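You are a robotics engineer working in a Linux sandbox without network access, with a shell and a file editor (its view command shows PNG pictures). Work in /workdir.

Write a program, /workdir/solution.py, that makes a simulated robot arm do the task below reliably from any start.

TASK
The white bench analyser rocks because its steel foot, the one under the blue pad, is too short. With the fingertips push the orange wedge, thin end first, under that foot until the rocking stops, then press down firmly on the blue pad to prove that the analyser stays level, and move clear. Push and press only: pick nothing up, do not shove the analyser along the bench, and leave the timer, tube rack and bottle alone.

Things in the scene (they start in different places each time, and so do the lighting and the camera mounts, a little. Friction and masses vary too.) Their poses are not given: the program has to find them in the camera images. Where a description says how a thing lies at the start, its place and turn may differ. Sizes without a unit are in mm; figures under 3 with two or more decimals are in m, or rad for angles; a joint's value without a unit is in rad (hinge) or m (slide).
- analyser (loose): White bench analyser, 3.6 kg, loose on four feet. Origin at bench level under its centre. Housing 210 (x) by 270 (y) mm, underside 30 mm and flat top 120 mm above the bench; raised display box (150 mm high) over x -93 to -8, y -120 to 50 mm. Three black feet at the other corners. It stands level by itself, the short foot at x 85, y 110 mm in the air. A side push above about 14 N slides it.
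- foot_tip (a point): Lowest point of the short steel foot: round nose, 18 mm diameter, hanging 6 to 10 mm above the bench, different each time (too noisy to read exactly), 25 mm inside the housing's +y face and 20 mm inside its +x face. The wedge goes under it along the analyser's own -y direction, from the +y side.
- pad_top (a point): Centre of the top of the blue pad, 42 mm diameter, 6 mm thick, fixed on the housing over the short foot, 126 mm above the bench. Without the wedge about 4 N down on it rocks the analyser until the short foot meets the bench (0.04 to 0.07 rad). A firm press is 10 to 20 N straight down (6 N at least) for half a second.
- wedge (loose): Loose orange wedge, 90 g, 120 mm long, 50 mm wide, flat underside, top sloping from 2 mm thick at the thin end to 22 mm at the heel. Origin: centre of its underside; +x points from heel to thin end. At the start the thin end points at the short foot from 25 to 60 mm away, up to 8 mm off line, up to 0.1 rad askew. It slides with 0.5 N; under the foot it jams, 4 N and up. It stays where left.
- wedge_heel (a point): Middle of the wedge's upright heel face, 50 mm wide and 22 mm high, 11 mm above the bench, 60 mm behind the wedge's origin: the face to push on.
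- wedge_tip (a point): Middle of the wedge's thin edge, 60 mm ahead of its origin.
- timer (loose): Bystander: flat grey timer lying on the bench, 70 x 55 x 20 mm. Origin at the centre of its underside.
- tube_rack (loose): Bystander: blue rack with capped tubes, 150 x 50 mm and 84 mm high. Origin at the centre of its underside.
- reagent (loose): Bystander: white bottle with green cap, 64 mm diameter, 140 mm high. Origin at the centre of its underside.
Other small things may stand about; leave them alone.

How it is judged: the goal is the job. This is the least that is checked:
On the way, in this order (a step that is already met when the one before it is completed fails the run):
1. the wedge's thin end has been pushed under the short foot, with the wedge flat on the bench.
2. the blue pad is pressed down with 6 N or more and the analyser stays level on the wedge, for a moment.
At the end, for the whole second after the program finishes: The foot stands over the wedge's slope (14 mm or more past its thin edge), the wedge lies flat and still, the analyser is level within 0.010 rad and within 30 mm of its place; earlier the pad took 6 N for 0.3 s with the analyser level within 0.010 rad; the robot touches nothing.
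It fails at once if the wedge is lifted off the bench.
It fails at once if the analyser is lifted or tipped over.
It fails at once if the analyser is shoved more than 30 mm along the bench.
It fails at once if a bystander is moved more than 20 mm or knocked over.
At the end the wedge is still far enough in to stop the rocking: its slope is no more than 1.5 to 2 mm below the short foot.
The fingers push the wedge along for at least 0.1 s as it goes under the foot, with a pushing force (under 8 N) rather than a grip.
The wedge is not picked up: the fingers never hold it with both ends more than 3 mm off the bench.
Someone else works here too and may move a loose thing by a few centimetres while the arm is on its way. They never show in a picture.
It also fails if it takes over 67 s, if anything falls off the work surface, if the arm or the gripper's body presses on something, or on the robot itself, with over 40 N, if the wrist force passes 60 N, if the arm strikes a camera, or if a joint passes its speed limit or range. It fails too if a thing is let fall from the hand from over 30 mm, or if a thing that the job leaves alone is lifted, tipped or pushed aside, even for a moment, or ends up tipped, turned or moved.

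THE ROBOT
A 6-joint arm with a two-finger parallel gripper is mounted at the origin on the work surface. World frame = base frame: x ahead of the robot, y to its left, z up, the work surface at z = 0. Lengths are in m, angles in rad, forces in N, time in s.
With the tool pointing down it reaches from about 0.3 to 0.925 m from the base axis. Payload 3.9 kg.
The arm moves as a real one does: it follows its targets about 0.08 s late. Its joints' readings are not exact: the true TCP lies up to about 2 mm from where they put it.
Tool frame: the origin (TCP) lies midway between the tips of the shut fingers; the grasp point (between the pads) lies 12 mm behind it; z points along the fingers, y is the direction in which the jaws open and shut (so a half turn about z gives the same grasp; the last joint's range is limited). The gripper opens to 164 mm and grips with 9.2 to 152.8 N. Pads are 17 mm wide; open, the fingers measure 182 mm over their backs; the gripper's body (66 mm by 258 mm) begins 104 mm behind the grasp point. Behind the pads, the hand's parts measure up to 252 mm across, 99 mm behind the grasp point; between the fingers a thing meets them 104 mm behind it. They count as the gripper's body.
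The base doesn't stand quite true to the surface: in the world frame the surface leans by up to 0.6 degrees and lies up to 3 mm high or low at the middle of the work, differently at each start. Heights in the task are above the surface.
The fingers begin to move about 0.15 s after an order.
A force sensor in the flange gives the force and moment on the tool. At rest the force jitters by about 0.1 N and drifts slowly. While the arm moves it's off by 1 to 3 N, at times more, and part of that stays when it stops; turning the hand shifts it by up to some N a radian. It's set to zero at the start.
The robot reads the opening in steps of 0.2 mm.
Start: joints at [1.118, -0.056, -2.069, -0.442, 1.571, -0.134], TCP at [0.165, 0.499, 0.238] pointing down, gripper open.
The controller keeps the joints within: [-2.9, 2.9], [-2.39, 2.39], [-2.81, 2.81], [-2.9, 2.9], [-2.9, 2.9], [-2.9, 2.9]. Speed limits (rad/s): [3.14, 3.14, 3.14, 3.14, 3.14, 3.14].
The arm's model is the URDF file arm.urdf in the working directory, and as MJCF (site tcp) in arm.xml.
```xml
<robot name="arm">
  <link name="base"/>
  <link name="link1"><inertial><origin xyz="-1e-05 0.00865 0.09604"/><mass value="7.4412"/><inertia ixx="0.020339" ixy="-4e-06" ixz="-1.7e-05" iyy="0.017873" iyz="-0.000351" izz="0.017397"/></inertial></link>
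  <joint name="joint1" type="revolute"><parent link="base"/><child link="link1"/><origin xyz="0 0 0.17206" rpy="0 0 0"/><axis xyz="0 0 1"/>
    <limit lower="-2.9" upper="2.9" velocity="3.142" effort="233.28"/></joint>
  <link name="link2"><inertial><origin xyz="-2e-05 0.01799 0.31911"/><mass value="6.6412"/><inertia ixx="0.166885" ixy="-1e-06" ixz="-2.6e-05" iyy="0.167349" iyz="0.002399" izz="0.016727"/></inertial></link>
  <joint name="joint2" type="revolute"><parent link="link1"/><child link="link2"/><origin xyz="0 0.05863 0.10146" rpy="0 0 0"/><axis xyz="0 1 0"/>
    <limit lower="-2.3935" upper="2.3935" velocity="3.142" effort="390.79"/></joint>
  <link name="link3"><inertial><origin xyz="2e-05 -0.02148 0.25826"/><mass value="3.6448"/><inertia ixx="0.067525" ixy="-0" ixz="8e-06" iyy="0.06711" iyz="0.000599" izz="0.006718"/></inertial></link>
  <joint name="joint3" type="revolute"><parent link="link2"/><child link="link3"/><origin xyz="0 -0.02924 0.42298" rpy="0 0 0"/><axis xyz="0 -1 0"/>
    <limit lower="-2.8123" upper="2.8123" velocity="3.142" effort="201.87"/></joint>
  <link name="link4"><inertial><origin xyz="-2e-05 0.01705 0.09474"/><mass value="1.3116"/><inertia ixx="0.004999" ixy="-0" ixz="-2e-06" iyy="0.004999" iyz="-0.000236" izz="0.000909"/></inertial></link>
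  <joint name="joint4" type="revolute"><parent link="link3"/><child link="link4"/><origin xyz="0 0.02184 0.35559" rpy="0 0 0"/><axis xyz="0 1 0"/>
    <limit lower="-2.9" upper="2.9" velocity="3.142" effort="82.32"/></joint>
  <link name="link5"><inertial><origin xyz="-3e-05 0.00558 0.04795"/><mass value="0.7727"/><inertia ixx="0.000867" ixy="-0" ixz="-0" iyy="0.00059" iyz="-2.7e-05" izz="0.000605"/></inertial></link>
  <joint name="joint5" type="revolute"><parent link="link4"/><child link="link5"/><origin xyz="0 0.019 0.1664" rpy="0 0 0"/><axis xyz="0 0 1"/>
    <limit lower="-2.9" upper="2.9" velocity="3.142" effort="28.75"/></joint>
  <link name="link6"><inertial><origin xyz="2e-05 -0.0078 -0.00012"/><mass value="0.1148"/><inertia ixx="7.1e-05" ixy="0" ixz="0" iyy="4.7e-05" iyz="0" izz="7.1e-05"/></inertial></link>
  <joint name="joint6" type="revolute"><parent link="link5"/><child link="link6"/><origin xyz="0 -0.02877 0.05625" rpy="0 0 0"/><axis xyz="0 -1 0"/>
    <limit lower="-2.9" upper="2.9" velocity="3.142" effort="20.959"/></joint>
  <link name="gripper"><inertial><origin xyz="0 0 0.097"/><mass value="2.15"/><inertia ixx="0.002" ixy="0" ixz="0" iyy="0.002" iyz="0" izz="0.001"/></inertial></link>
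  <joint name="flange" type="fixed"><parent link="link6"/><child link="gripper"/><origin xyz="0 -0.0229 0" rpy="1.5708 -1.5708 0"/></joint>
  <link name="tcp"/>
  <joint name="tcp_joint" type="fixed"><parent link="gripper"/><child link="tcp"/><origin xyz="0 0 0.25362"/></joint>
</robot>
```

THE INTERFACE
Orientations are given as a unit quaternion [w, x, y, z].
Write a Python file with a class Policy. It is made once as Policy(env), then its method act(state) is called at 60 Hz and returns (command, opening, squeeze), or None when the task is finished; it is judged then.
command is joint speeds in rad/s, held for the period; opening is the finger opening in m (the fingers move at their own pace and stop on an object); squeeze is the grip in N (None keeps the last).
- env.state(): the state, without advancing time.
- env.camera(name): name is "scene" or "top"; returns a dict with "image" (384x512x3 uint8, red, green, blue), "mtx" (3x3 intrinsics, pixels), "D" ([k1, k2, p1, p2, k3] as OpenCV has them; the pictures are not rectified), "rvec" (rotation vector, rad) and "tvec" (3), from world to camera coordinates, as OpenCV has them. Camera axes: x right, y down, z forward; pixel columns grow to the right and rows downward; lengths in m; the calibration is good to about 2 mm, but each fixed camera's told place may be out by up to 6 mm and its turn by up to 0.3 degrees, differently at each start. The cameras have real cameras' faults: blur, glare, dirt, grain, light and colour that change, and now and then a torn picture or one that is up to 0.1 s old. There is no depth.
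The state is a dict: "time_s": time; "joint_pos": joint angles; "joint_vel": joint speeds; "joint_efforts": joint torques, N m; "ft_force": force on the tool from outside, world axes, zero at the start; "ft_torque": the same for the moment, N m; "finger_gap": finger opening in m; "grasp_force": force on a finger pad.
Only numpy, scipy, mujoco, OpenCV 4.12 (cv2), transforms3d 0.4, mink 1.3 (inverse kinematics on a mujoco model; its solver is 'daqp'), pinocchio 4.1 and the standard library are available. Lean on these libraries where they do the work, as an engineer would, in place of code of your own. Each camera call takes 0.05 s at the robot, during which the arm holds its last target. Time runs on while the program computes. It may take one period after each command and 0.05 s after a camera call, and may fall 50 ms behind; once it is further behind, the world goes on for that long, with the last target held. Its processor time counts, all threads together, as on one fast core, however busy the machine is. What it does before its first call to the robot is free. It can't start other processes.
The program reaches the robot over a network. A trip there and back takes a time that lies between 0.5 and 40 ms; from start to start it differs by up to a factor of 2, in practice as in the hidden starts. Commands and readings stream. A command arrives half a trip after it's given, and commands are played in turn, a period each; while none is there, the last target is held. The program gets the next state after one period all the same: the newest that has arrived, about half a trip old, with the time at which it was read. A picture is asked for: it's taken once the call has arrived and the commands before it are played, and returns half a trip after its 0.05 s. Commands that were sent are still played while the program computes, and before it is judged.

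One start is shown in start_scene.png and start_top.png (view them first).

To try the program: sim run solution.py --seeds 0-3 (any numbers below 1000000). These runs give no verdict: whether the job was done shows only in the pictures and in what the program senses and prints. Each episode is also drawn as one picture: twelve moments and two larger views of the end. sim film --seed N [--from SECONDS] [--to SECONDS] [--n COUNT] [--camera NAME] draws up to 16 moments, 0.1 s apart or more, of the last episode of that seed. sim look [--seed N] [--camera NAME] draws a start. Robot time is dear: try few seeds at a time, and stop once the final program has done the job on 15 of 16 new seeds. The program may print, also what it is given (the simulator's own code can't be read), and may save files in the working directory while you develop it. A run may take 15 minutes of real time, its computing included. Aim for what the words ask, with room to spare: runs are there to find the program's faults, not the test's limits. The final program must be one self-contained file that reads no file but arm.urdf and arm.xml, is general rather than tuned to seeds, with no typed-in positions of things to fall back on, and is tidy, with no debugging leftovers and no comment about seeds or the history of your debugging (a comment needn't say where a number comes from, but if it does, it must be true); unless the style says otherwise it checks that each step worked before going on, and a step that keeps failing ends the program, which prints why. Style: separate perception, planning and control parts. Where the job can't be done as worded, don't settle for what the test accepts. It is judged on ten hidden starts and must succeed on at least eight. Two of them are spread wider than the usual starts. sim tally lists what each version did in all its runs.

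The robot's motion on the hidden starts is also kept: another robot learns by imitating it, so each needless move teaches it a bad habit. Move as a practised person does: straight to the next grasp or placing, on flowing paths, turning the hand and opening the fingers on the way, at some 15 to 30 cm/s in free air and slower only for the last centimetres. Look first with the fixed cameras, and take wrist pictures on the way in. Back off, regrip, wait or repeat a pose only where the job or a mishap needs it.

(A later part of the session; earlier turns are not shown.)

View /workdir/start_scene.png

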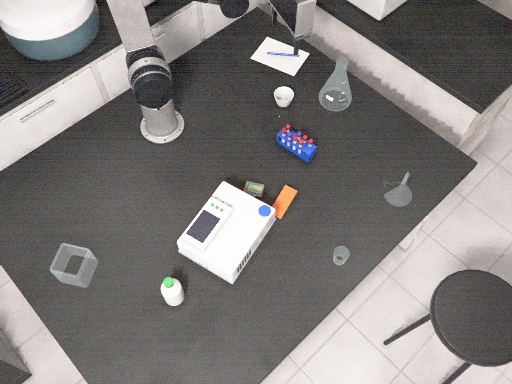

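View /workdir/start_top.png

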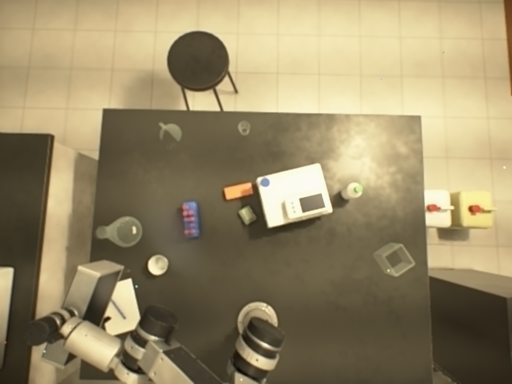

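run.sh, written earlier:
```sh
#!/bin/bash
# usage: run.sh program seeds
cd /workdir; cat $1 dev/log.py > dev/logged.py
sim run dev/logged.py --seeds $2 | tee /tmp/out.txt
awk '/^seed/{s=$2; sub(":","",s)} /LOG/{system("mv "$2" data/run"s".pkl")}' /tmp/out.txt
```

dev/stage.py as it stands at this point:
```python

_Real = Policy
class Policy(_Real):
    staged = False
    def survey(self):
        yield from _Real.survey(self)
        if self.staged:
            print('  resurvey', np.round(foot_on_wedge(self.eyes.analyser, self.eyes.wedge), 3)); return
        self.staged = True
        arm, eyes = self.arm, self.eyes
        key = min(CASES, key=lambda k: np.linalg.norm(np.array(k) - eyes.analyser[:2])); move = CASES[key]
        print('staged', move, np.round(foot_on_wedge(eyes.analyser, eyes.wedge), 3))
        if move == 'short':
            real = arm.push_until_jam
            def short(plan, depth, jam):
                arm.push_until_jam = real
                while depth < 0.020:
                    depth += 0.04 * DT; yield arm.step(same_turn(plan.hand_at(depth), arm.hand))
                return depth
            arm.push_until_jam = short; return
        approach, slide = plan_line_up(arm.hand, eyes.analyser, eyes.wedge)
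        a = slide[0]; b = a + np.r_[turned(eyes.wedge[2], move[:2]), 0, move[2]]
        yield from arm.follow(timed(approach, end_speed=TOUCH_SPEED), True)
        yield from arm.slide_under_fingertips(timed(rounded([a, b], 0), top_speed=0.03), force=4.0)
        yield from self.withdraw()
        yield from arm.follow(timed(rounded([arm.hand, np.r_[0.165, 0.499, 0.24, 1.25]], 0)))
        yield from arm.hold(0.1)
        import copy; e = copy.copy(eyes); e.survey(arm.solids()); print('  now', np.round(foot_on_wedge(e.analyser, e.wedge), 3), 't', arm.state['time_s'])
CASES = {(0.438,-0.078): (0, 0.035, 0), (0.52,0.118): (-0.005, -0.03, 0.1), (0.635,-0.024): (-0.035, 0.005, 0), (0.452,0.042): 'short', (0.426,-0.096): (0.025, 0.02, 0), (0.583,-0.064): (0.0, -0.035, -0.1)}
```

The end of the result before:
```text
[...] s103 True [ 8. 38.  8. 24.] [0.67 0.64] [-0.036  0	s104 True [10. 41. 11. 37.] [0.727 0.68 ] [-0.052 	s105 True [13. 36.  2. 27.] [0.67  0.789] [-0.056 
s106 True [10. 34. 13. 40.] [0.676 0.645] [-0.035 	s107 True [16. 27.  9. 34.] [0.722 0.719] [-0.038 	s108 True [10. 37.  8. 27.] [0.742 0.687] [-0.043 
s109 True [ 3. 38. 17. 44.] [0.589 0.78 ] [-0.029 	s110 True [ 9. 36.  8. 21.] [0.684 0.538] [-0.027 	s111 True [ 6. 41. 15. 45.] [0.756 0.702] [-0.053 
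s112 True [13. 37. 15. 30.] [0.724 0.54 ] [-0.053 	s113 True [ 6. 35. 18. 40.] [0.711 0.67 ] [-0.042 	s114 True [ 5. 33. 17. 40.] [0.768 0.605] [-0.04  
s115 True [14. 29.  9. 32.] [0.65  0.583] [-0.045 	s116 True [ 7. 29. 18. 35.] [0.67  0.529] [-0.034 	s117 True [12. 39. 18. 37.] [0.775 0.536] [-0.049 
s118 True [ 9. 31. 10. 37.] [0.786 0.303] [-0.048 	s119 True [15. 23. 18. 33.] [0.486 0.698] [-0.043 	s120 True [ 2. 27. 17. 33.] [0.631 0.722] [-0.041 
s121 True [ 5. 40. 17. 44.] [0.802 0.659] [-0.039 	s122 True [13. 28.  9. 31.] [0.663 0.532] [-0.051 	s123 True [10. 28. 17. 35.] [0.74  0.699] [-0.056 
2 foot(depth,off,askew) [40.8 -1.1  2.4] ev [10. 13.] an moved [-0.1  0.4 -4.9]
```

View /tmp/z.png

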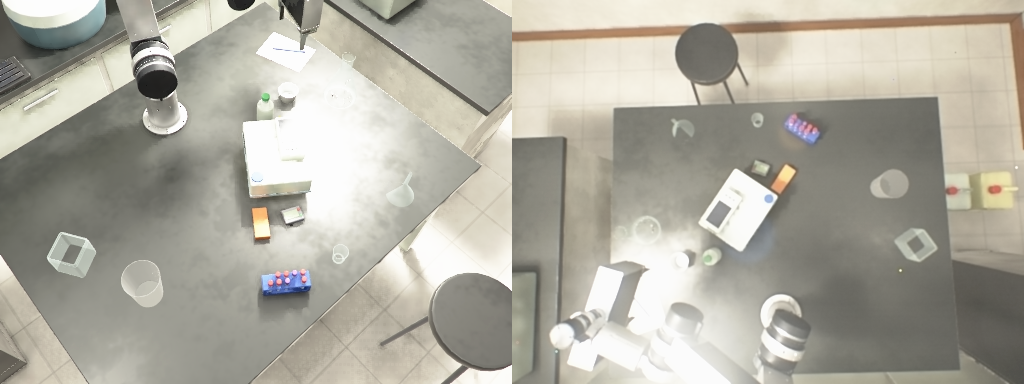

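```bash
cd /workdir; cp dev/stage.py dev/stage2.py; cat >> dev/stage2.py <<'E'
CASES = {(0.438,-0.078): 'short', (0.635,-0.024): 'lean', (0.52,0.118): 'miss'}
E
python - <<'E'
s=open('/workdir/dev/stage2.py').read()
s=s.replace("        if move == 'short':","""        if move == 'lean':
            Kinematics.WRIST_CLEARANCE = 0.25; return
        if move == 'miss':
            w = eyes.wedge; real = eyes.nothing_moved
            eyes.wedge_fit = eyes.wedge_fit._replace(pose=np.r_[to_world(w, [0.0, -0.025]), w[2]])
            def blind(*a): eyes.nothing_moved = real; return True
            eyes.nothing_moved = blind; return
        if move == 'short':""")
open('/workdir/dev/stage2.py','w').write(s)
E
cat solution.py dev/stage2.py > dev/staged.py; dev/run.sh dev/staged.py 0-2 | grep -v -e LOG -e printed;  python dev/check.py 0 1 2
```

```text
seed 0: ran (22.16 s)
  peaks (forces smoothed over 0.04 s; joint_speed as a share of its limit): {'wrist_N': 15.92, 'joint_speed': 0.33}
    staged short [-0.048 -0.009  0.027]
    Looking again: the analyser still rocks.
      resurvey [ 0.019 -0.005  0.019]
    Done: the foot is 44 mm up the wedge; the pad sank 0.2 mm when pressed.
seed 1: ran (13.65 s)
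  peaks (forces smoothed over 0.04 s; joint_speed as a share of its limit): {'wrist_N': 16.9, 'joint_speed': 0.24}
    staged miss [-0.052  0.001  0.007]
    Done: the foot is 34 mm up the wedge; the pad sank 0.2 mm when pressed.
seed 2: ran (13.28 s)
  peaks (forces smoothed over 0.04 s; joint_speed as a share of its limit): {'wrist_N': 19.41, 'joint_speed': 0.37}
    staged lean [-0.03  -0.002 -0.04 ]
    Done: the foot is 43 mm up the wedge; the pad sank 0.2 mm when pressed.
seed 0 drawn, picture: /workdir/pics/film_69_0.png
seed 1 drawn, picture: /workdir/pics/film_69_1.png
seed 2 drawn, picture: /workdir/pics/film_69_2.png
3 run
0 foot(depth,off,askew) [42.1 -5.5 36.8] ev [ 8. 20.] an moved [-0.3  0.1 -1.6] jam 6.2 noise 0.9 holds 1 touch noise 0.9 padz 128.7 press max 15.9 t>10 0.80 qmax [1.1 0.5 2.4 1.2 1.6 1.7] cpu 0.08
1 foot(depth,off,askew) [ 35.1 -18.8  40.2] ev [14. 35.] an moved [ 0.4 -0.1 -6.1] jam 5.4 noise 1.0 holds 1 touch noise 0.8 padz 125.3 press max 16.2 t>10 0.80 qmax [1.1 0.8 2.2 1.  1.6 0.4] cpu 0.09
2 foot(depth,off,askew) [41.4 -3.   6.1] ev [10. 13.] an moved [-0.2  0.4 -4.4] jam 5.6 noise 0.7 holds 1 touch noise 0.9 padz 124.7 press max 17.9 t>10 0.78 qmax [1.1 0.6 2.5 1.2 1.6 1.5] cpu 0.08
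```

```bash
cd /workdir; python - <<'E'
import re
s=open('solution.py').read()
print([n for n in set(re.findall(r'\b[A-Za-z_]{4,}\b',' '.join(re.findall(r'^(?:\s*def (\w+)|[A-Z_, ]+ =)',s,re.M))+' '.join(re.findall(r'^\s*[A-Z_, ]+ =',s,re.M)))) if len(re.findall(r'\b'+n+r'\b',s))<2], max(map(len,s.splitlines())))
E
sed -n 535,790p solution.py
```

```bash
cd /workdir; sim run solution.py --seeds 5000-5007 | grep -v printed
```

```text
[] 119
    def orientation(self, hand):
        """Pointing down; low and close to the base the hand leans outward, so that the elbow need not fold shut."""
        wrist_from_shoulder = np.hypot(np.linalg.norm(hand[:2]) - self.WRIST_LENGTH, hand[2])
        lean = np.clip((self.WRIST_CLEARANCE - wrist_from_shoulder) / self.HAND_LENGTH, 0.0, 0.35)
        outward = Rotation.from_rotvec(lean * np.r_[heading(bearing(hand) + np.pi / 2), 0.0])
        return (outward * Rotation.from_euler("xz", [np.pi, hand[3]])).as_matrix()

    def solve(self, hand, joints):
        """Joint angles for a hand pose, by damped Newton steps from nearby `joints`."""
        wanted = self.orientation(hand)
        jacobian = np.zeros((6, 6))
        for _ in range(2):
            position, axes = self.tool_frame(joints)
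            mujoco.mj_comPos(self.model, self.data)
            mujoco.mj_jacSite(self.model, self.data, jacobian[:3], jacobian[3:], self.tcp.id)
            error = np.r_[hand[:3] - position, Rotation.from_matrix(wanted @ axes.T).as_rotvec()]
            joints = joints + np.linalg.solve(jacobian.T @ jacobian + 1e-5 * np.eye(6), jacobian.T @ error)
        return joints

    def solve_path(self, points, joints):
        solutions = []
        for hand in points:
            joints = self.solve(hand, joints)
            solutions.append(joints)
        return solutions

    def solids(self, joints):
        """Convex solids that enclose the arm, as corner points."""
        position, axes = self.tool_frame(joints)
        solids = [position + corners @ axes.T for corners in HAND_SOLIDS]
        for name, one_end, other_end, radius in LINK_CAPSULES:
            body = self.data.body(name)
            ends = body.xpos + np.array([one_end, other_end]) @ body.xmat.reshape(3, 3).T
            solids.append((ends[:, None] + radius * BALL).reshape(-1, 3))
        return solids


class Arm:
    """Turns hand poses into joint speeds.  Its moves are generators that yield one command per period."""

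    MAX_JOINT_SPEED = 2.6
    SQUEEZE = 20.0

    def __init__(self):
        self.kinematics = Kinematics()
        self.state = self.target = self.hand = None
        self.opening = PUSH_GAP
        self.forces = deque(maxlen=40)
        self.unloaded = np.zeros(3)

    def sense(self, state):
        self.state = state
        self.forces.append(np.array(state["ft_force"]))
        if self.target is None:
            self.target = np.array(state["joint_pos"])
            self.hand = self.kinematics.hand_pose(self.target)

    def force(self, periods):
        return np.mean(list(self.forces)[-periods:], axis=0)

    def measured(self):
        return self.kinematics.tool_frame(self.state["joint_pos"])[0]

    def solids(self):
        return self.kinematics.solids(self.state["joint_pos"])

    def step(self, hand):
        joints = self.kinematics.solve(hand, self.target)
        if (np.any(np.abs(joints) > self.kinematics.model.jnt_range[:, 1] - 0.02)
                or np.abs(joints - self.target).max() > 0.3):
            raise JobFailed("the path leaves the arm's range")
        speeds = (joints - self.target) / DT
        speeds /= max(1.0, np.abs(speeds).max() / self.MAX_JOINT_SPEED)
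        self.target, self.hand = self.target + speeds * DT, np.array(hand)
        return speeds, self.opening, self.SQUEEZE

    def hold(self, seconds):
        for _ in range(round(seconds / DT)):
            yield self.step(self.hand)

    def follow(self, hands, guarded=False):
        for hand in hands:
            if guarded and np.linalg.norm(self.force(2) - np.median(self.forces, axis=0)) > BUMP_FORCE:
                raise Mishap("the hand met something on its way")
            yield self.step(hand)

    def shift(self, xyz):
        yield from self.follow(timed(rounded([self.hand, self.hand + np.r_[xyz, 0.0]], 0.0)))

    def push_until_jam(self, plan, depth, jam_force):
        """Push from `depth` until the force stays `jam_force` above that of sliding; returns the depth reached."""
        resistance = []
        while depth < DEPTH_MAX + 0.016:
            to_creep = DEPTH_MIN - 0.008 - depth
            depth += DT * np.clip(CREEP_SPEED + 4 * to_creep, CREEP_SPEED, PUSH_SPEED)
            hand = plan.hand_at(depth)
            backward = np.r_[-heading(hand[3]), 0.0]
            yield self.step(same_turn(hand, self.hand))
            resistance.append(self.force(3) @ backward)
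            sliding = np.median(resistance)
            if resistance[-1] > sliding + jam_force:
                yield from self.hold(0.2)
                if self.force(4) @ backward > sliding + jam_force:
                    return depth
        raise Mishap("the wedge did not jam under the foot")

    def touch_down(self):
        """Sink slowly onto a surface and return the fingertips' height at first contact."""
        lowest = self.hand[2] - 2 * TOUCH_MARGIN - 0.004
        self.unloaded = np.median(self.forces, axis=0)
        while self.hand[2] > lowest:
            load = self.force(1) - self.unloaded
            if load[2] > CONTACT_FORCE:
                return self.measured()[2]
            self.unloaded = self.unloaded + 0.06 * np.clip(load, -0.7, 0.7)
            yield self.step(self.hand - [0.0, 0.0, TOUCH_SPEED * DT, 0.0])
        raise Mishap("the fingertips found nothing to press on")

    def press(self, force, firm, seconds, max_sink):
        """Press straight down with at least `firm` for `seconds`; returns how far the surface sank."""
        contact = yield from self.touch_down()
        axes = Rotation.from_euler("z", bearing(self.hand)).as_matrix()
        gain = axes @ COMPLIANCE @ axes.T * DT / SETTLING_TIME
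        # The target runs ahead of the fingertips; taking some of that back softens the first touch.
        yield self.step(self.hand + np.r_[axes @ [-0.0004, 0.0, 0.0003], 0.0])
        held = 0.0
        for _ in range(round(4.0 / DT)):
            load = self.force(2) - self.unloaded
            yield self.step(self.hand + np.r_[gain @ (load - [0.0, 0.0, force]), 0.0])
            held = held + DT if load[2] > firm else 0.0
            sink = contact - self.measured()[2]
            if sink > max_sink or held > seconds:
                return sink
        raise Mishap("the press did not settle at a firm force")

    def slide_under_fingertips(self, hands, force):
        """Rest the fingertips on a thing and take it along the bench."""
        yield from self.touch_down()
        for hand in np.r_[[self.hand] * 12, hands]:
            rise = np.clip(0.0004 * ((self.force(2) - self.unloaded)[2] - force), -TOUCH_SPEED, TOUCH_SPEED)
            yield self.step(at_height(hand, self.hand[2] + rise * DT))


# ============================================================================= job

class Policy:
    ATTEMPTS, LAST_ATTEMPT_BY = 4, 48.0
    JAM_FORCE = 2.5
    PRESS_FORCE, FIRM_FORCE, PRESS_TIME = 15.0, 10.5, 0.7
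    MAX_SINK = 0.0008       # a tilt of 0.01 rad lowers the pad by about 1.4 mm
    LOOK_SPEED = 0.14

    def __init__(self, env):
        self.arm = Arm()
        self.eyes = Perception(env)
        self.jam_force = self.JAM_FORCE
        self.job = self.run()

    def act(self, state):
        self.arm.sense(state)
        return next(self.job, None)

    def run(self):
        try:
            yield from self.survey()
            for attempt in range(1, self.ATTEMPTS + 1):
                try:
                    yield from self.attempt()
                    return
                except Mishap as mishap:
                    yield from self.withdraw()
                    if attempt == self.ATTEMPTS or self.arm.state["time_s"] > self.LAST_ATTEMPT_BY:
                        raise JobFailed(f"{mishap} (attempt {attempt})") from None
                    print(f"Looking again: {mishap}.")
                    yield from self.survey()
        except JobFailed as failure:
            print(f"Stopped: {failure}.")

    def attempt(self):
        arm, eyes = self.arm, self.eyes
        plan = yield from self.reach_heel()
        depth = yield from arm.push_until_jam(plan, plan.start_depth - STANDOFF + 0.012, self.jam_force)
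        if depth < DEPTH_MIN - 0.008:
            raise Mishap("the wedge stuck before it was under the foot")
        arm.opening = 0.0
        path = path_to_pad(arm.hand, plan, depth, eyes.analyser)
        yield from arm.follow(timed(path, end_speed=TOUCH_SPEED), guarded=True)
        sink = yield from arm.press(self.PRESS_FORCE, self.FIRM_FORCE, self.PRESS_TIME, self.MAX_SINK)
        if sink > self.MAX_SINK:
            self.jam_force = self.JAM_FORCE + 1.5
            raise Mishap("the analyser still rocks")
        yield from arm.shift([0.0, 0.0, 0.08])
        print(f"Done: the foot is {1000 * depth:.0f} mm up the wedge; the pad sank {1000 * sink:.1f} mm when pressed.")

    def survey(self):
        for _ in range(6):
            if self.eyes.survey(self.arm.solids()):
                return
            yield from self.arm.hold(0.2)
        raise JobFailed("the analyser and the wedge could not be found in the pictures")

    def reach_heel(self):
        """Bring the fingertips behind the heel, checking on the way that nothing has been moved."""
        arm, eyes = self.arm, self.eyes
        arm.opening = PUSH_GAP
        for _ in range(4):
            plan = PushPlan(eyes.analyser, eyes.wedge)
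            if not plan.feasible:
                yield from self.line_up_wedge()
                continue
            path = path_to_heel(arm.hand, plan)
            index, camera = self.last_clear_view(path)
            if camera is None:
                yield from arm.follow(timed(path, end_speed=PUSH_SPEED), guarded=True)
                return plan
            yield from arm.follow(timed(path[:index + 1], end_speed=self.LOOK_SPEED), guarded=True)
            if any(eyes.nothing_moved(camera, arm.solids()) for _ in range(2)):
                yield from arm.follow(timed(path[index:], self.LOOK_SPEED, PUSH_SPEED), guarded=True)
                return plan
            print("Something has been moved; finding it again.")
            yield from arm.hold(0.1)
            if not eyes.survey(arm.solids(), strictness=2.0):
                raise Mishap("the arm hides the wedge")
        raise Mishap("the wedge could not be brought in line with the foot")

    def last_clear_view(self, path):
        """The last point of the path, above the wedge's height, at which a camera sees it, and that camera."""
        kinematics = self.arm.kinematics
        indices = [i for i in range(10, len(path), 10) if path[i, 2] > 0.04]
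        for index, joints in reversed(list(zip(indices, kinematics.solve_path(path[indices], self.arm.target)))):
            camera = self.eyes.camera_with_wedge_in_view(kinematics.solids(joints))
            if camera is not None:
                return index, camera
        return None, None

    def line_up_wedge(self):
        print("The wedge is too far off line to steer; sliding it back in line.")
        approach, slide = plan_line_up(self.arm.hand, self.eyes.analyser, self.eyes.wedge)
        yield from self.arm.follow(timed(approach, end_speed=TOUCH_SPEED), guarded=True)
        yield from self.arm.slide_under_fingertips(timed(slide, top_speed=0.03), force=4.0)
        yield from self.withdraw()
        yield from self.survey()

    def withdraw(self):
        """Ease away from the analyser if down at the heel, then go where the arm hides nothing."""
        arm, analyser = self.arm, self.eyes.analyser
        if arm.hand[2] < PUSH_HEIGHT + 0.001:
            yield from arm.shift(np.r_[turned(analyser[2], [0.0, 0.008]), 0.0])
        yield from arm.follow(timed(path_to_lookout(arm.hand, analyser)))
        yield from arm.hold(0.1)
```

```text
seed 5000: ran (11.59 s)
  peaks (forces smoothed over 0.04 s; joint_speed as a share of its limit): {'wrist_N': 14.89, 'joint_speed': 0.33}
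    Done: the foot is 32 mm up the wedge; the pad sank 0.2 mm when pressed.
seed 5001: ran (12.18 s)
  peaks (forces smoothed over 0.04 s; joint_speed as a share of its limit): {'wrist_N': 16.3, 'joint_speed': 0.46}
    Done: the foot is 45 mm up the wedge; the pad sank 0.2 mm when pressed.
seed 5002: ran (11.37 s)
  peaks (forces smoothed over 0.04 s; joint_speed as a share of its limit): {'wrist_N': 16.51, 'joint_speed': 0.35}
    Done: the foot is 32 mm up the wedge; the pad sank 0.2 mm when pressed.
seed 5003: ran (12.75 s)
  peaks (forces smoothed over 0.04 s; joint_speed as a share of its limit): {'wrist_N': 16.26, 'joint_speed': 0.26}
    Done: the foot is 37 mm up the wedge; the pad sank 0.2 mm when pressed.
seed 5004: ran (12.88 s)
  peaks (forces smoothed over 0.04 s; joint_speed as a share of its limit): {'wrist_N': 18.04, 'joint_speed': 0.36}
    Done: the foot is 28 mm up the wedge; the pad sank 0.2 mm when pressed.
seed 5005: ran (13.18 s)
  peaks (forces smoothed over 0.04 s; joint_speed as a share of its limit): {'wrist_N': 15.4, 'joint_speed': 0.26}
    Done: the foot is 50 mm up the wedge; the pad sank 0.2 mm when pressed.
seed 5006: ran (13.13 s)
  peaks (forces smoothed over 0.04 s; joint_speed as a share of its limit): {'wrist_N': 15.57, 'joint_speed': 0.24}
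    Done: the foot is 36 mm up the wedge; the pad sank 0.2 mm when pressed.
seed 5007: ran (12.82 s)
  peaks (forces smoothed over 0.04 s; joint_speed as a share of its limit): {'wrist_N': 16.15, 'joint_speed': 0.29}
    Done: the foot is 29 mm up the wedge; the pad sank 0.2 mm when pressed.
seed 5000 drawn, picture: /workdir/pics/film_77_5000.png
seed 5001 drawn, picture: /workdir/pics/film_77_5001.png
seed 5002 drawn, picture: /workdir/pics/film_77_5002.png
seed 5003 drawn, picture: /workdir/pics/film_77_5003.png
seed 5004 drawn, picture: /workdir/pics/film_77_5004.png
seed 5005 drawn, picture: /workdir/pics/film_77_5005.png
seed 5006 drawn, picture: /workdir/pics/film_77_5006.png
seed 5007 drawn, picture: /workdir/pics/film_77_5007.png
8 run
```

```bash
cd /workdir; sim run solution.py --seeds 5008-5015 | grep -v -e printed -e drawn; python - <<'E'
import cv2,glob,numpy as np
for name,R in (('z',range(5000,5008)),('y',range(5008,5016))):
    t=[]
    for s in R:
        f=sorted(glob.glob(f'pics/film_*_{s}.png'))
        im=cv2.imread(f[-1]); a=cv2.resize(im[:225,:300],(600,450),interpolation=cv2.INTER_CUBIC); e=im[675:1125,600:]
        o=np.vstack([a[40:420,100:560],e[40:420,100:560]]).copy(); cv2.putText(o,str(s),(5,20),0,.6,(0,255,255)); t.append(o)
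    cv2.imwrite(f'/tmp/{name}.png',np.vstack([np.hstack(t[:4]),np.hstack(t[4:])]))
E
```

View /tmp/z.png

View /tmp/y.png

```text
seed 5008: ran (11.95 s)
  peaks (forces smoothed over 0.04 s; joint_speed as a share of its limit): {'wrist_N': 14.69, 'joint_speed': 0.26}
    Done: the foot is 27 mm up the wedge; the pad sank 0.2 mm when pressed.
seed 5009: ran (12.23 s)
  peaks (forces smoothed over 0.04 s; joint_speed as a share of its limit): {'wrist_N': 14.62, 'joint_speed': 0.23}
    Done: the foot is 33 mm up the wedge; the pad sank 0.2 mm when pressed.
seed 5010: ran (13.54 s)
  peaks (forces smoothed over 0.04 s; joint_speed as a share of its limit): {'wrist_N': 15.53, 'joint_speed': 0.25}
    Done: the foot is 48 mm up the wedge; the pad sank 0.2 mm when pressed.
seed 5011: ran (14.22 s)
  peaks (forces smoothed over 0.04 s; joint_speed as a share of its limit): {'wrist_N': 17.08, 'joint_speed': 0.29}
    Done: the foot is 48 mm up the wedge; the pad sank 0.2 mm when pressed.
seed 5012: ran (12.97 s)
  peaks (forces smoothed over 0.04 s; joint_speed as a share of its limit): {'wrist_N': 15.6, 'joint_speed': 0.26}
    Done: the foot is 38 mm up the wedge; the pad sank 0.2 mm when pressed.
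seed 5013: ran (12.58 s)
  peaks (forces smoothed over 0.04 s; joint_speed as a share of its limit): {'wrist_N': 18.77, 'joint_speed': 0.38}
    Done: the foot is 38 mm up the wedge; the pad sank 0.2 mm when pressed.
seed 5014: ran (13.9 s)
  peaks (forces smoothed over 0.04 s; joint_speed as a share of its limit): {'wrist_N': 18.43, 'joint_speed': 0.34}
    Done: the foot is 44 mm up the wedge; the pad sank 0.2 mm when pressed.
seed 5015: ran (12.25 s)
  peaks (forces smoothed over 0.04 s; joint_speed as a share of its limit): {'wrist_N': 16.44, 'joint_speed': 0.46}
    Done: the foot is 37 mm up the wedge; the pad sank 0.2 mm when pressed.
8 run
```

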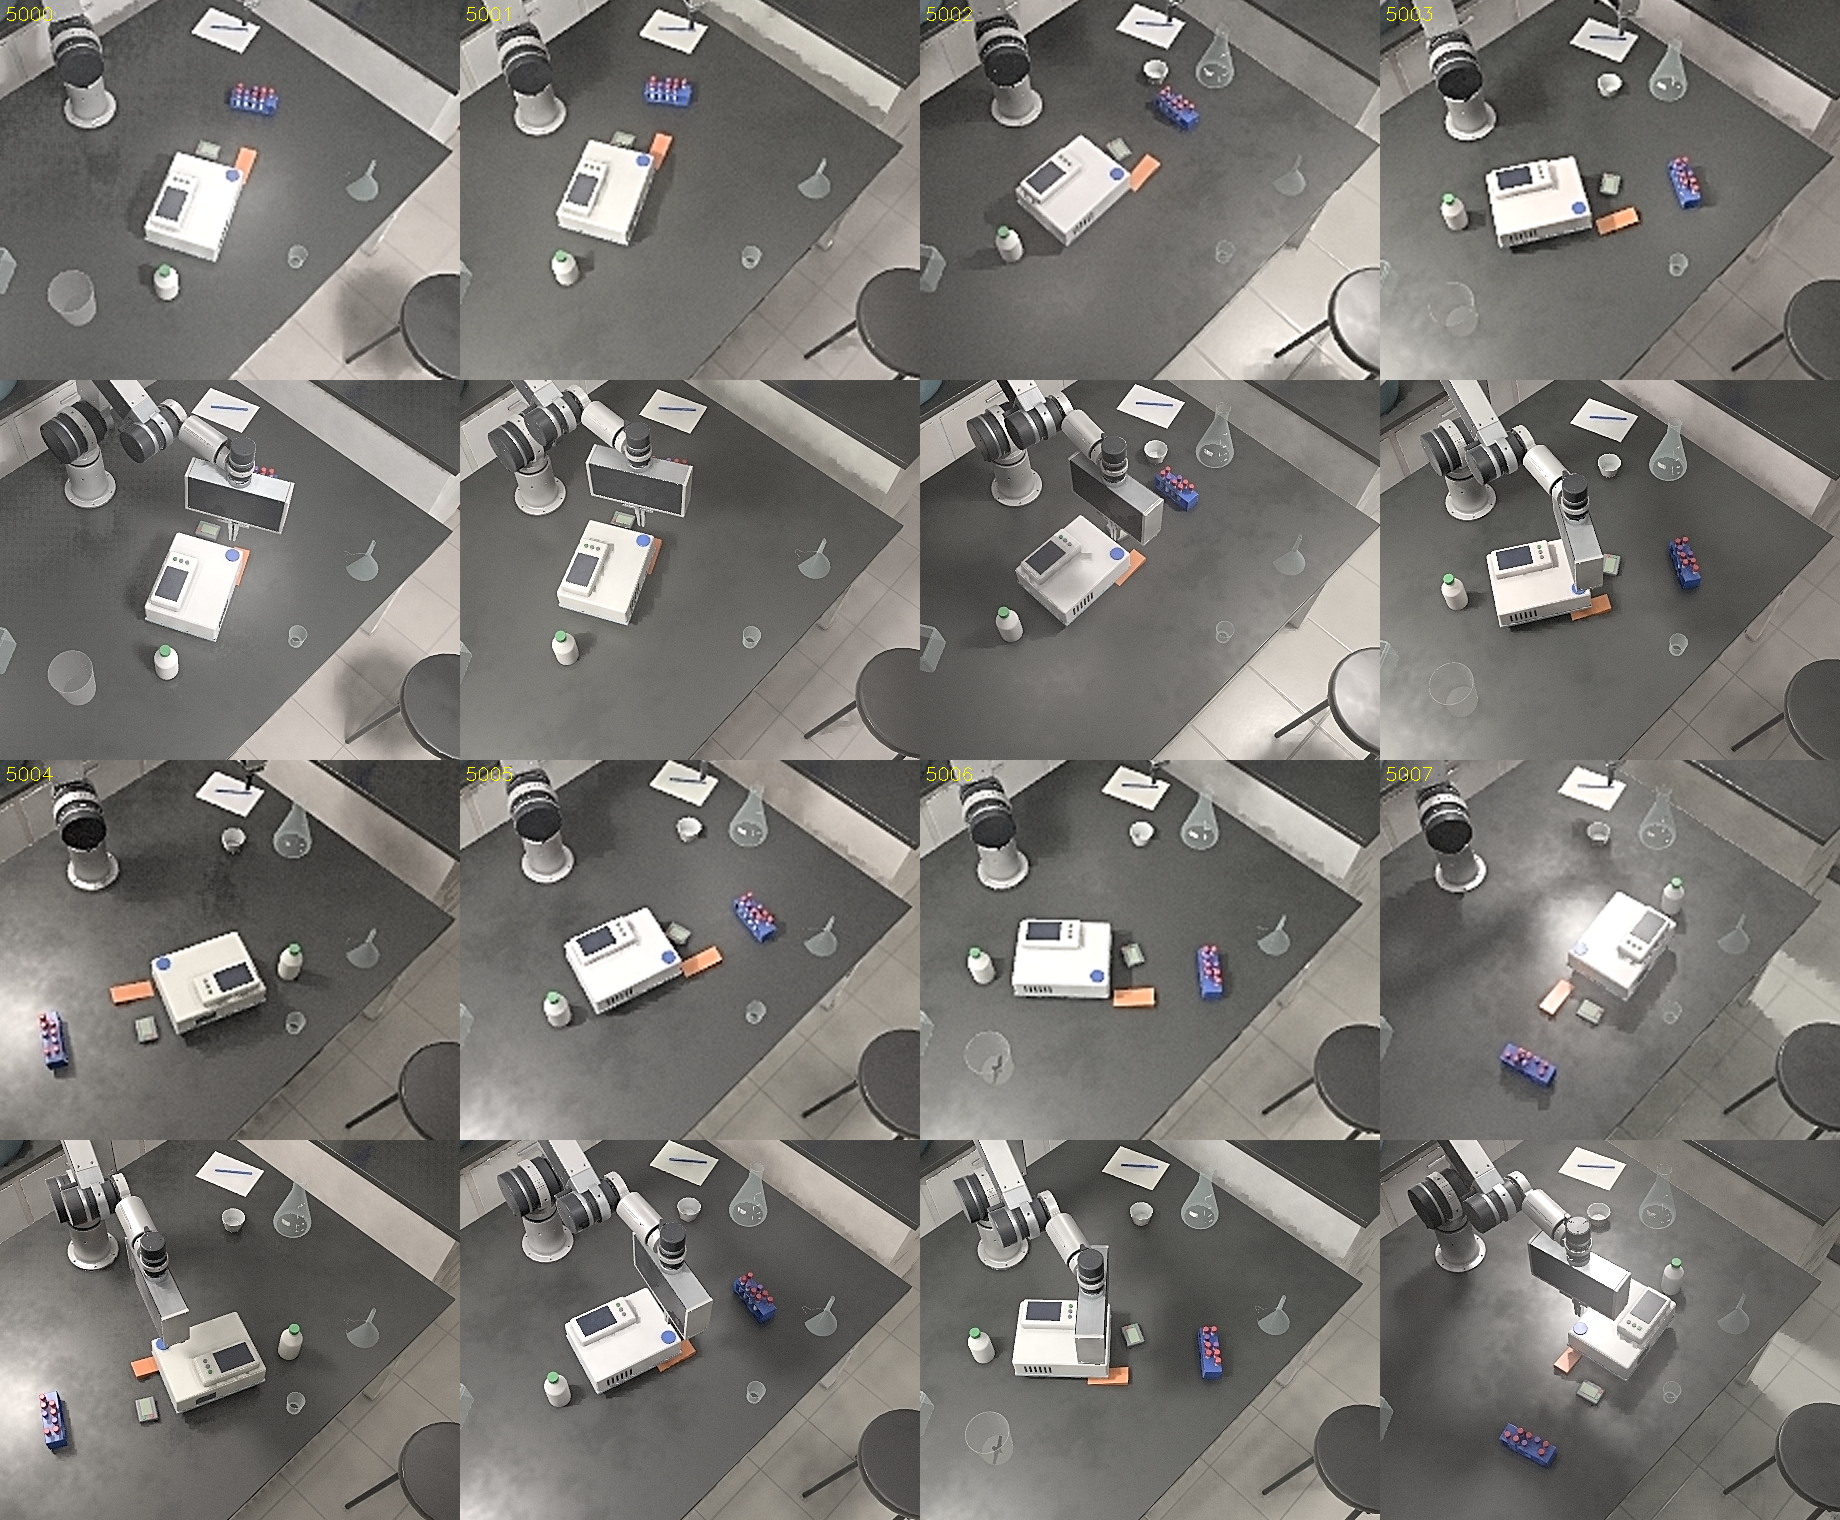

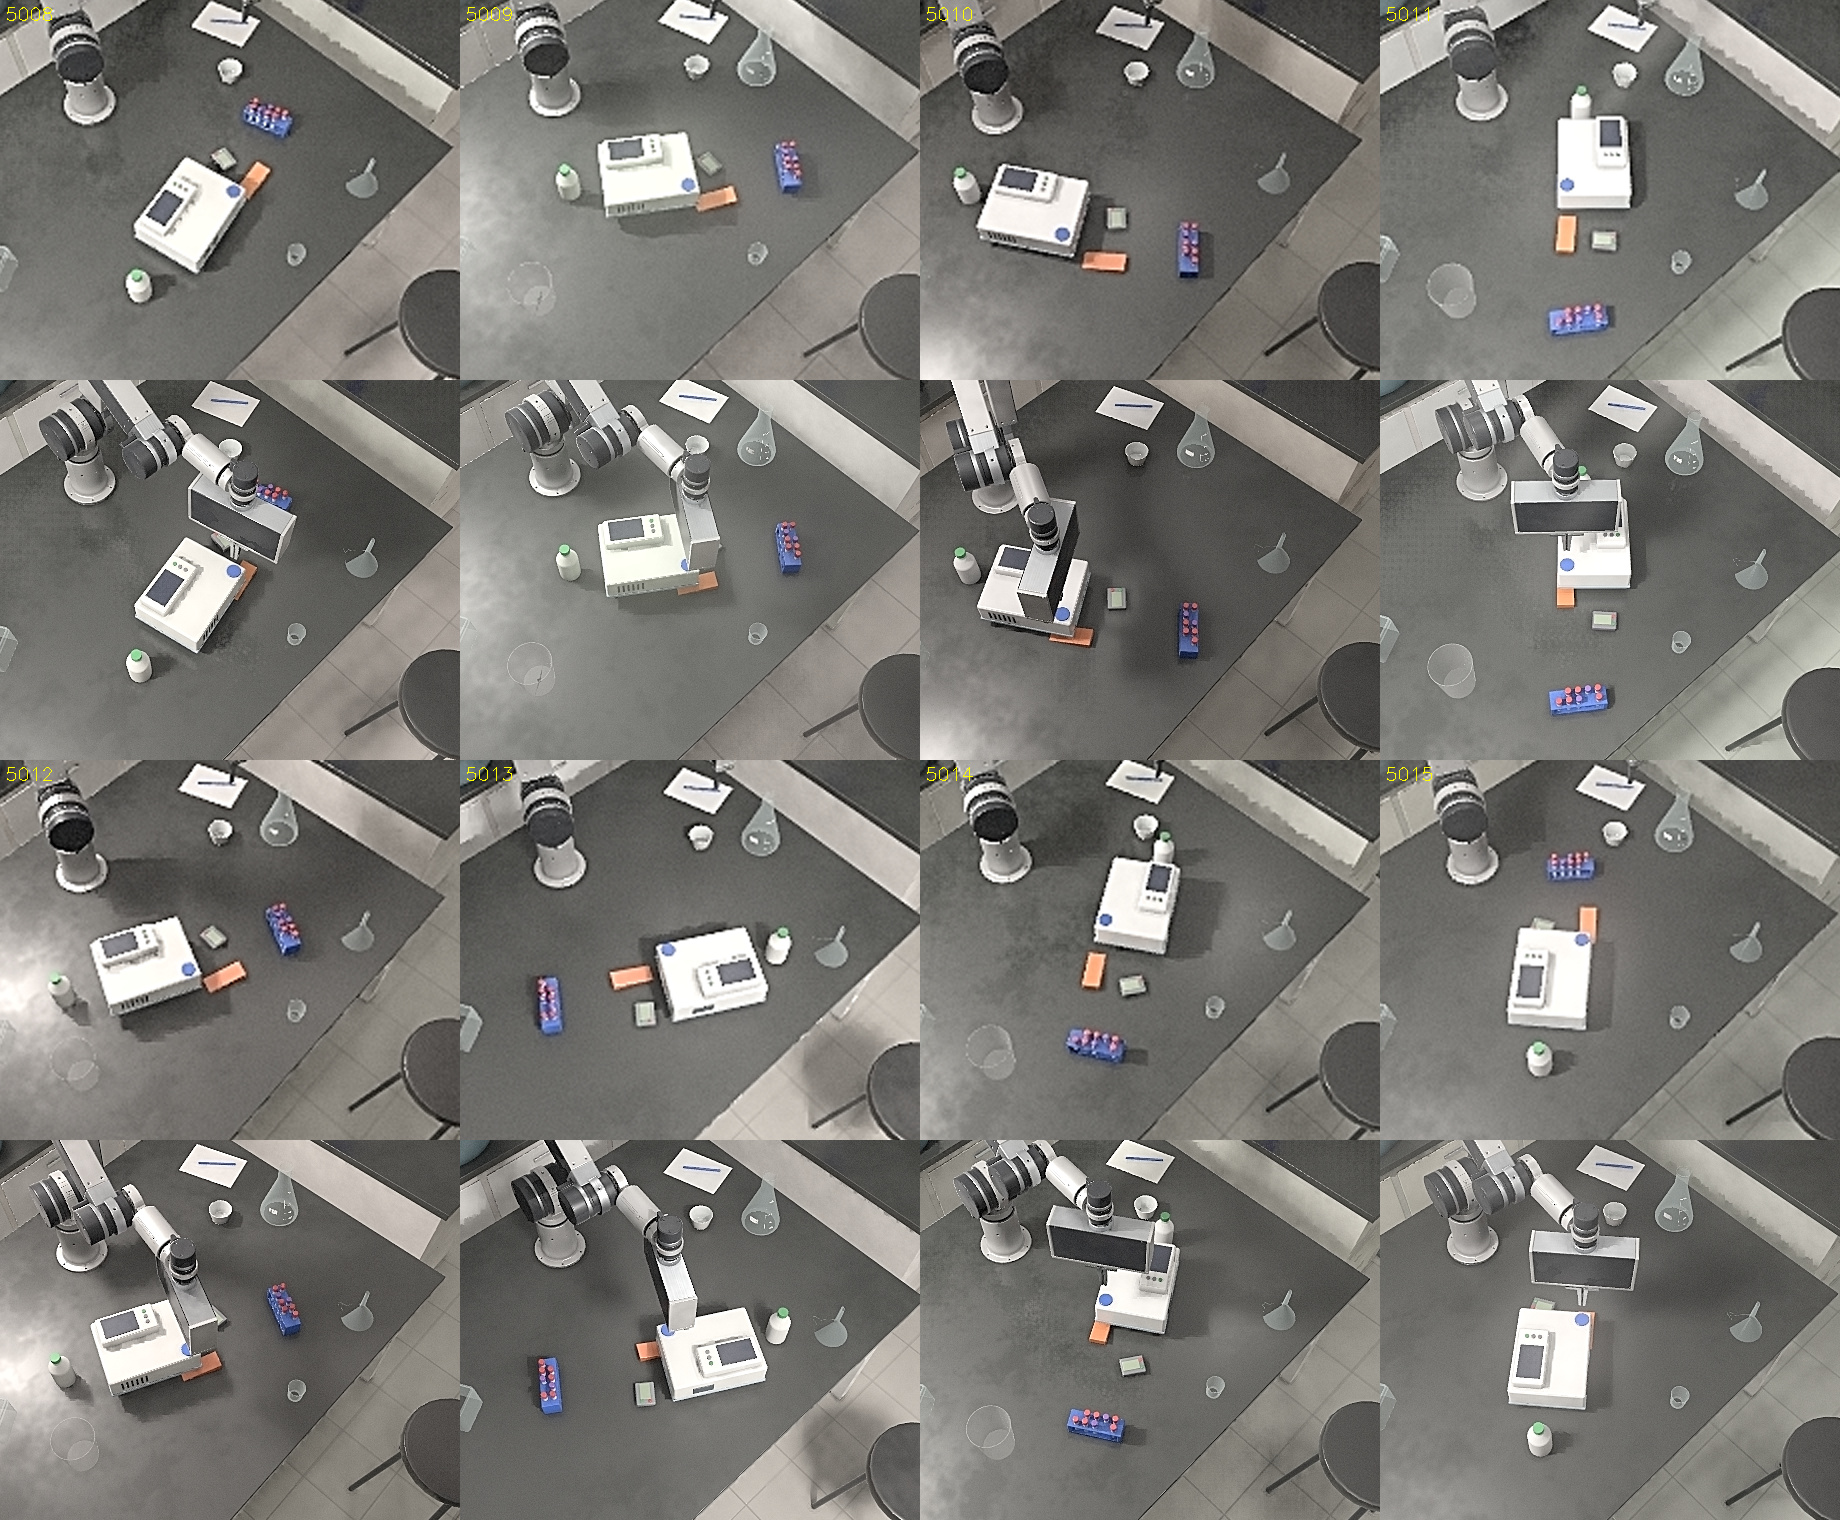

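```bash
cd /workdir; sim film --seed 5005 --from 6.5 --to 12 --n 6 --camera scene | tee /tmp/f; cp $(grep -o '/workdir/pics/[^ ]*png' /tmp/f | tail -1) /tmp/z.png; sim tally | cut -c1-200 | tail -30; rm -rf __pycache__
```

View /tmp/z.png

```text
picture: /workdir/pics/part_0_5005.png
version 1, dev/grab.py: 36 runs, on seeds 0-11,100-123; peak wrist force 0 N, highest fall 0 mm, largest shift of a thing to be left alone 0 mm
version 2, dev/logged.py: 4 runs, on seeds 0-3; peak wrist force 39 N, highest fall 0 mm, largest shift of a thing to be left alone 0 mm
version 3, dev/logged.py: 12 runs, on seeds 12-23; peak wrist force 7 N, highest fall 0 mm, largest shift of a thing to be left alone 0 mm
version 4, dev/logged.py: 4 runs, on seeds 0-3; peak wrist force 25 N, highest fall 0 mm, largest shift of a thing to be left alone 0 mm
version 5, dev/logged.py: 4 runs, on seeds 2,7,11,20; peak wrist force 17 N, highest fall 0 mm, largest shift of a thing to be left alone 0 mm
version 6, dev/logged.py: 6 runs, on seeds 0-5; peak wrist force 19 N, highest fall 0 mm, largest shift of a thing to be left alone 0 mm
version 7, dev/logged.py: 3 runs, on seeds 0-2; peak wrist force 19 N, highest fall 0 mm, largest shift of a thing to be left alone 0 mm
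version 8, solution.py as it stands: 16 runs, on seeds 5000-5015; peak wrist force 19 N, highest fall 0 mm, largest shift of a thing to be left alone 0 mm
```

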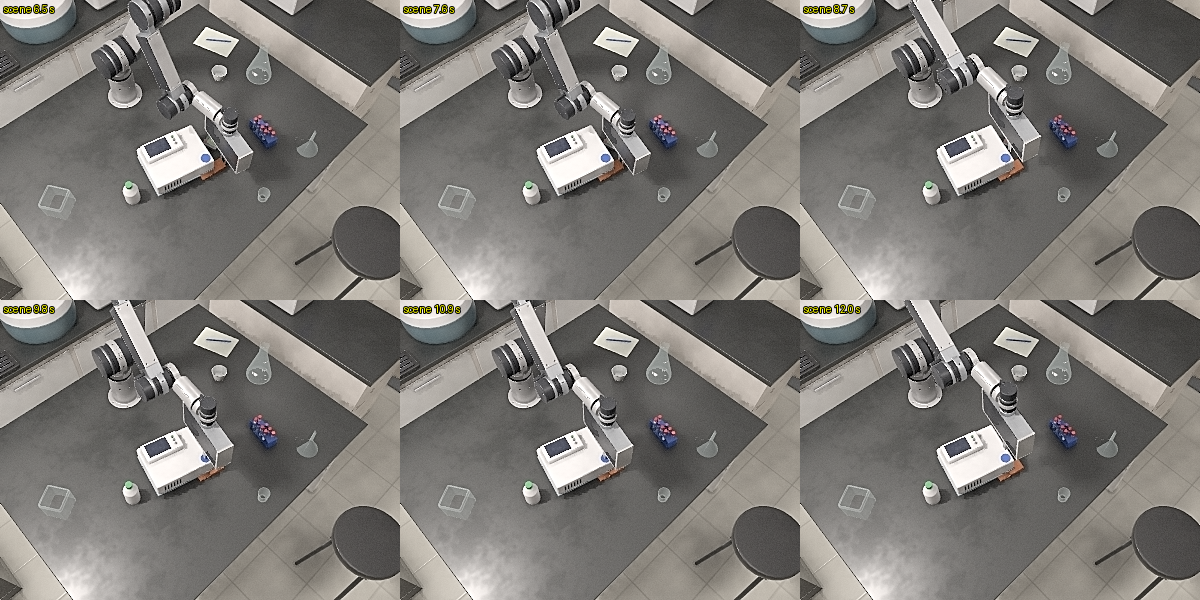

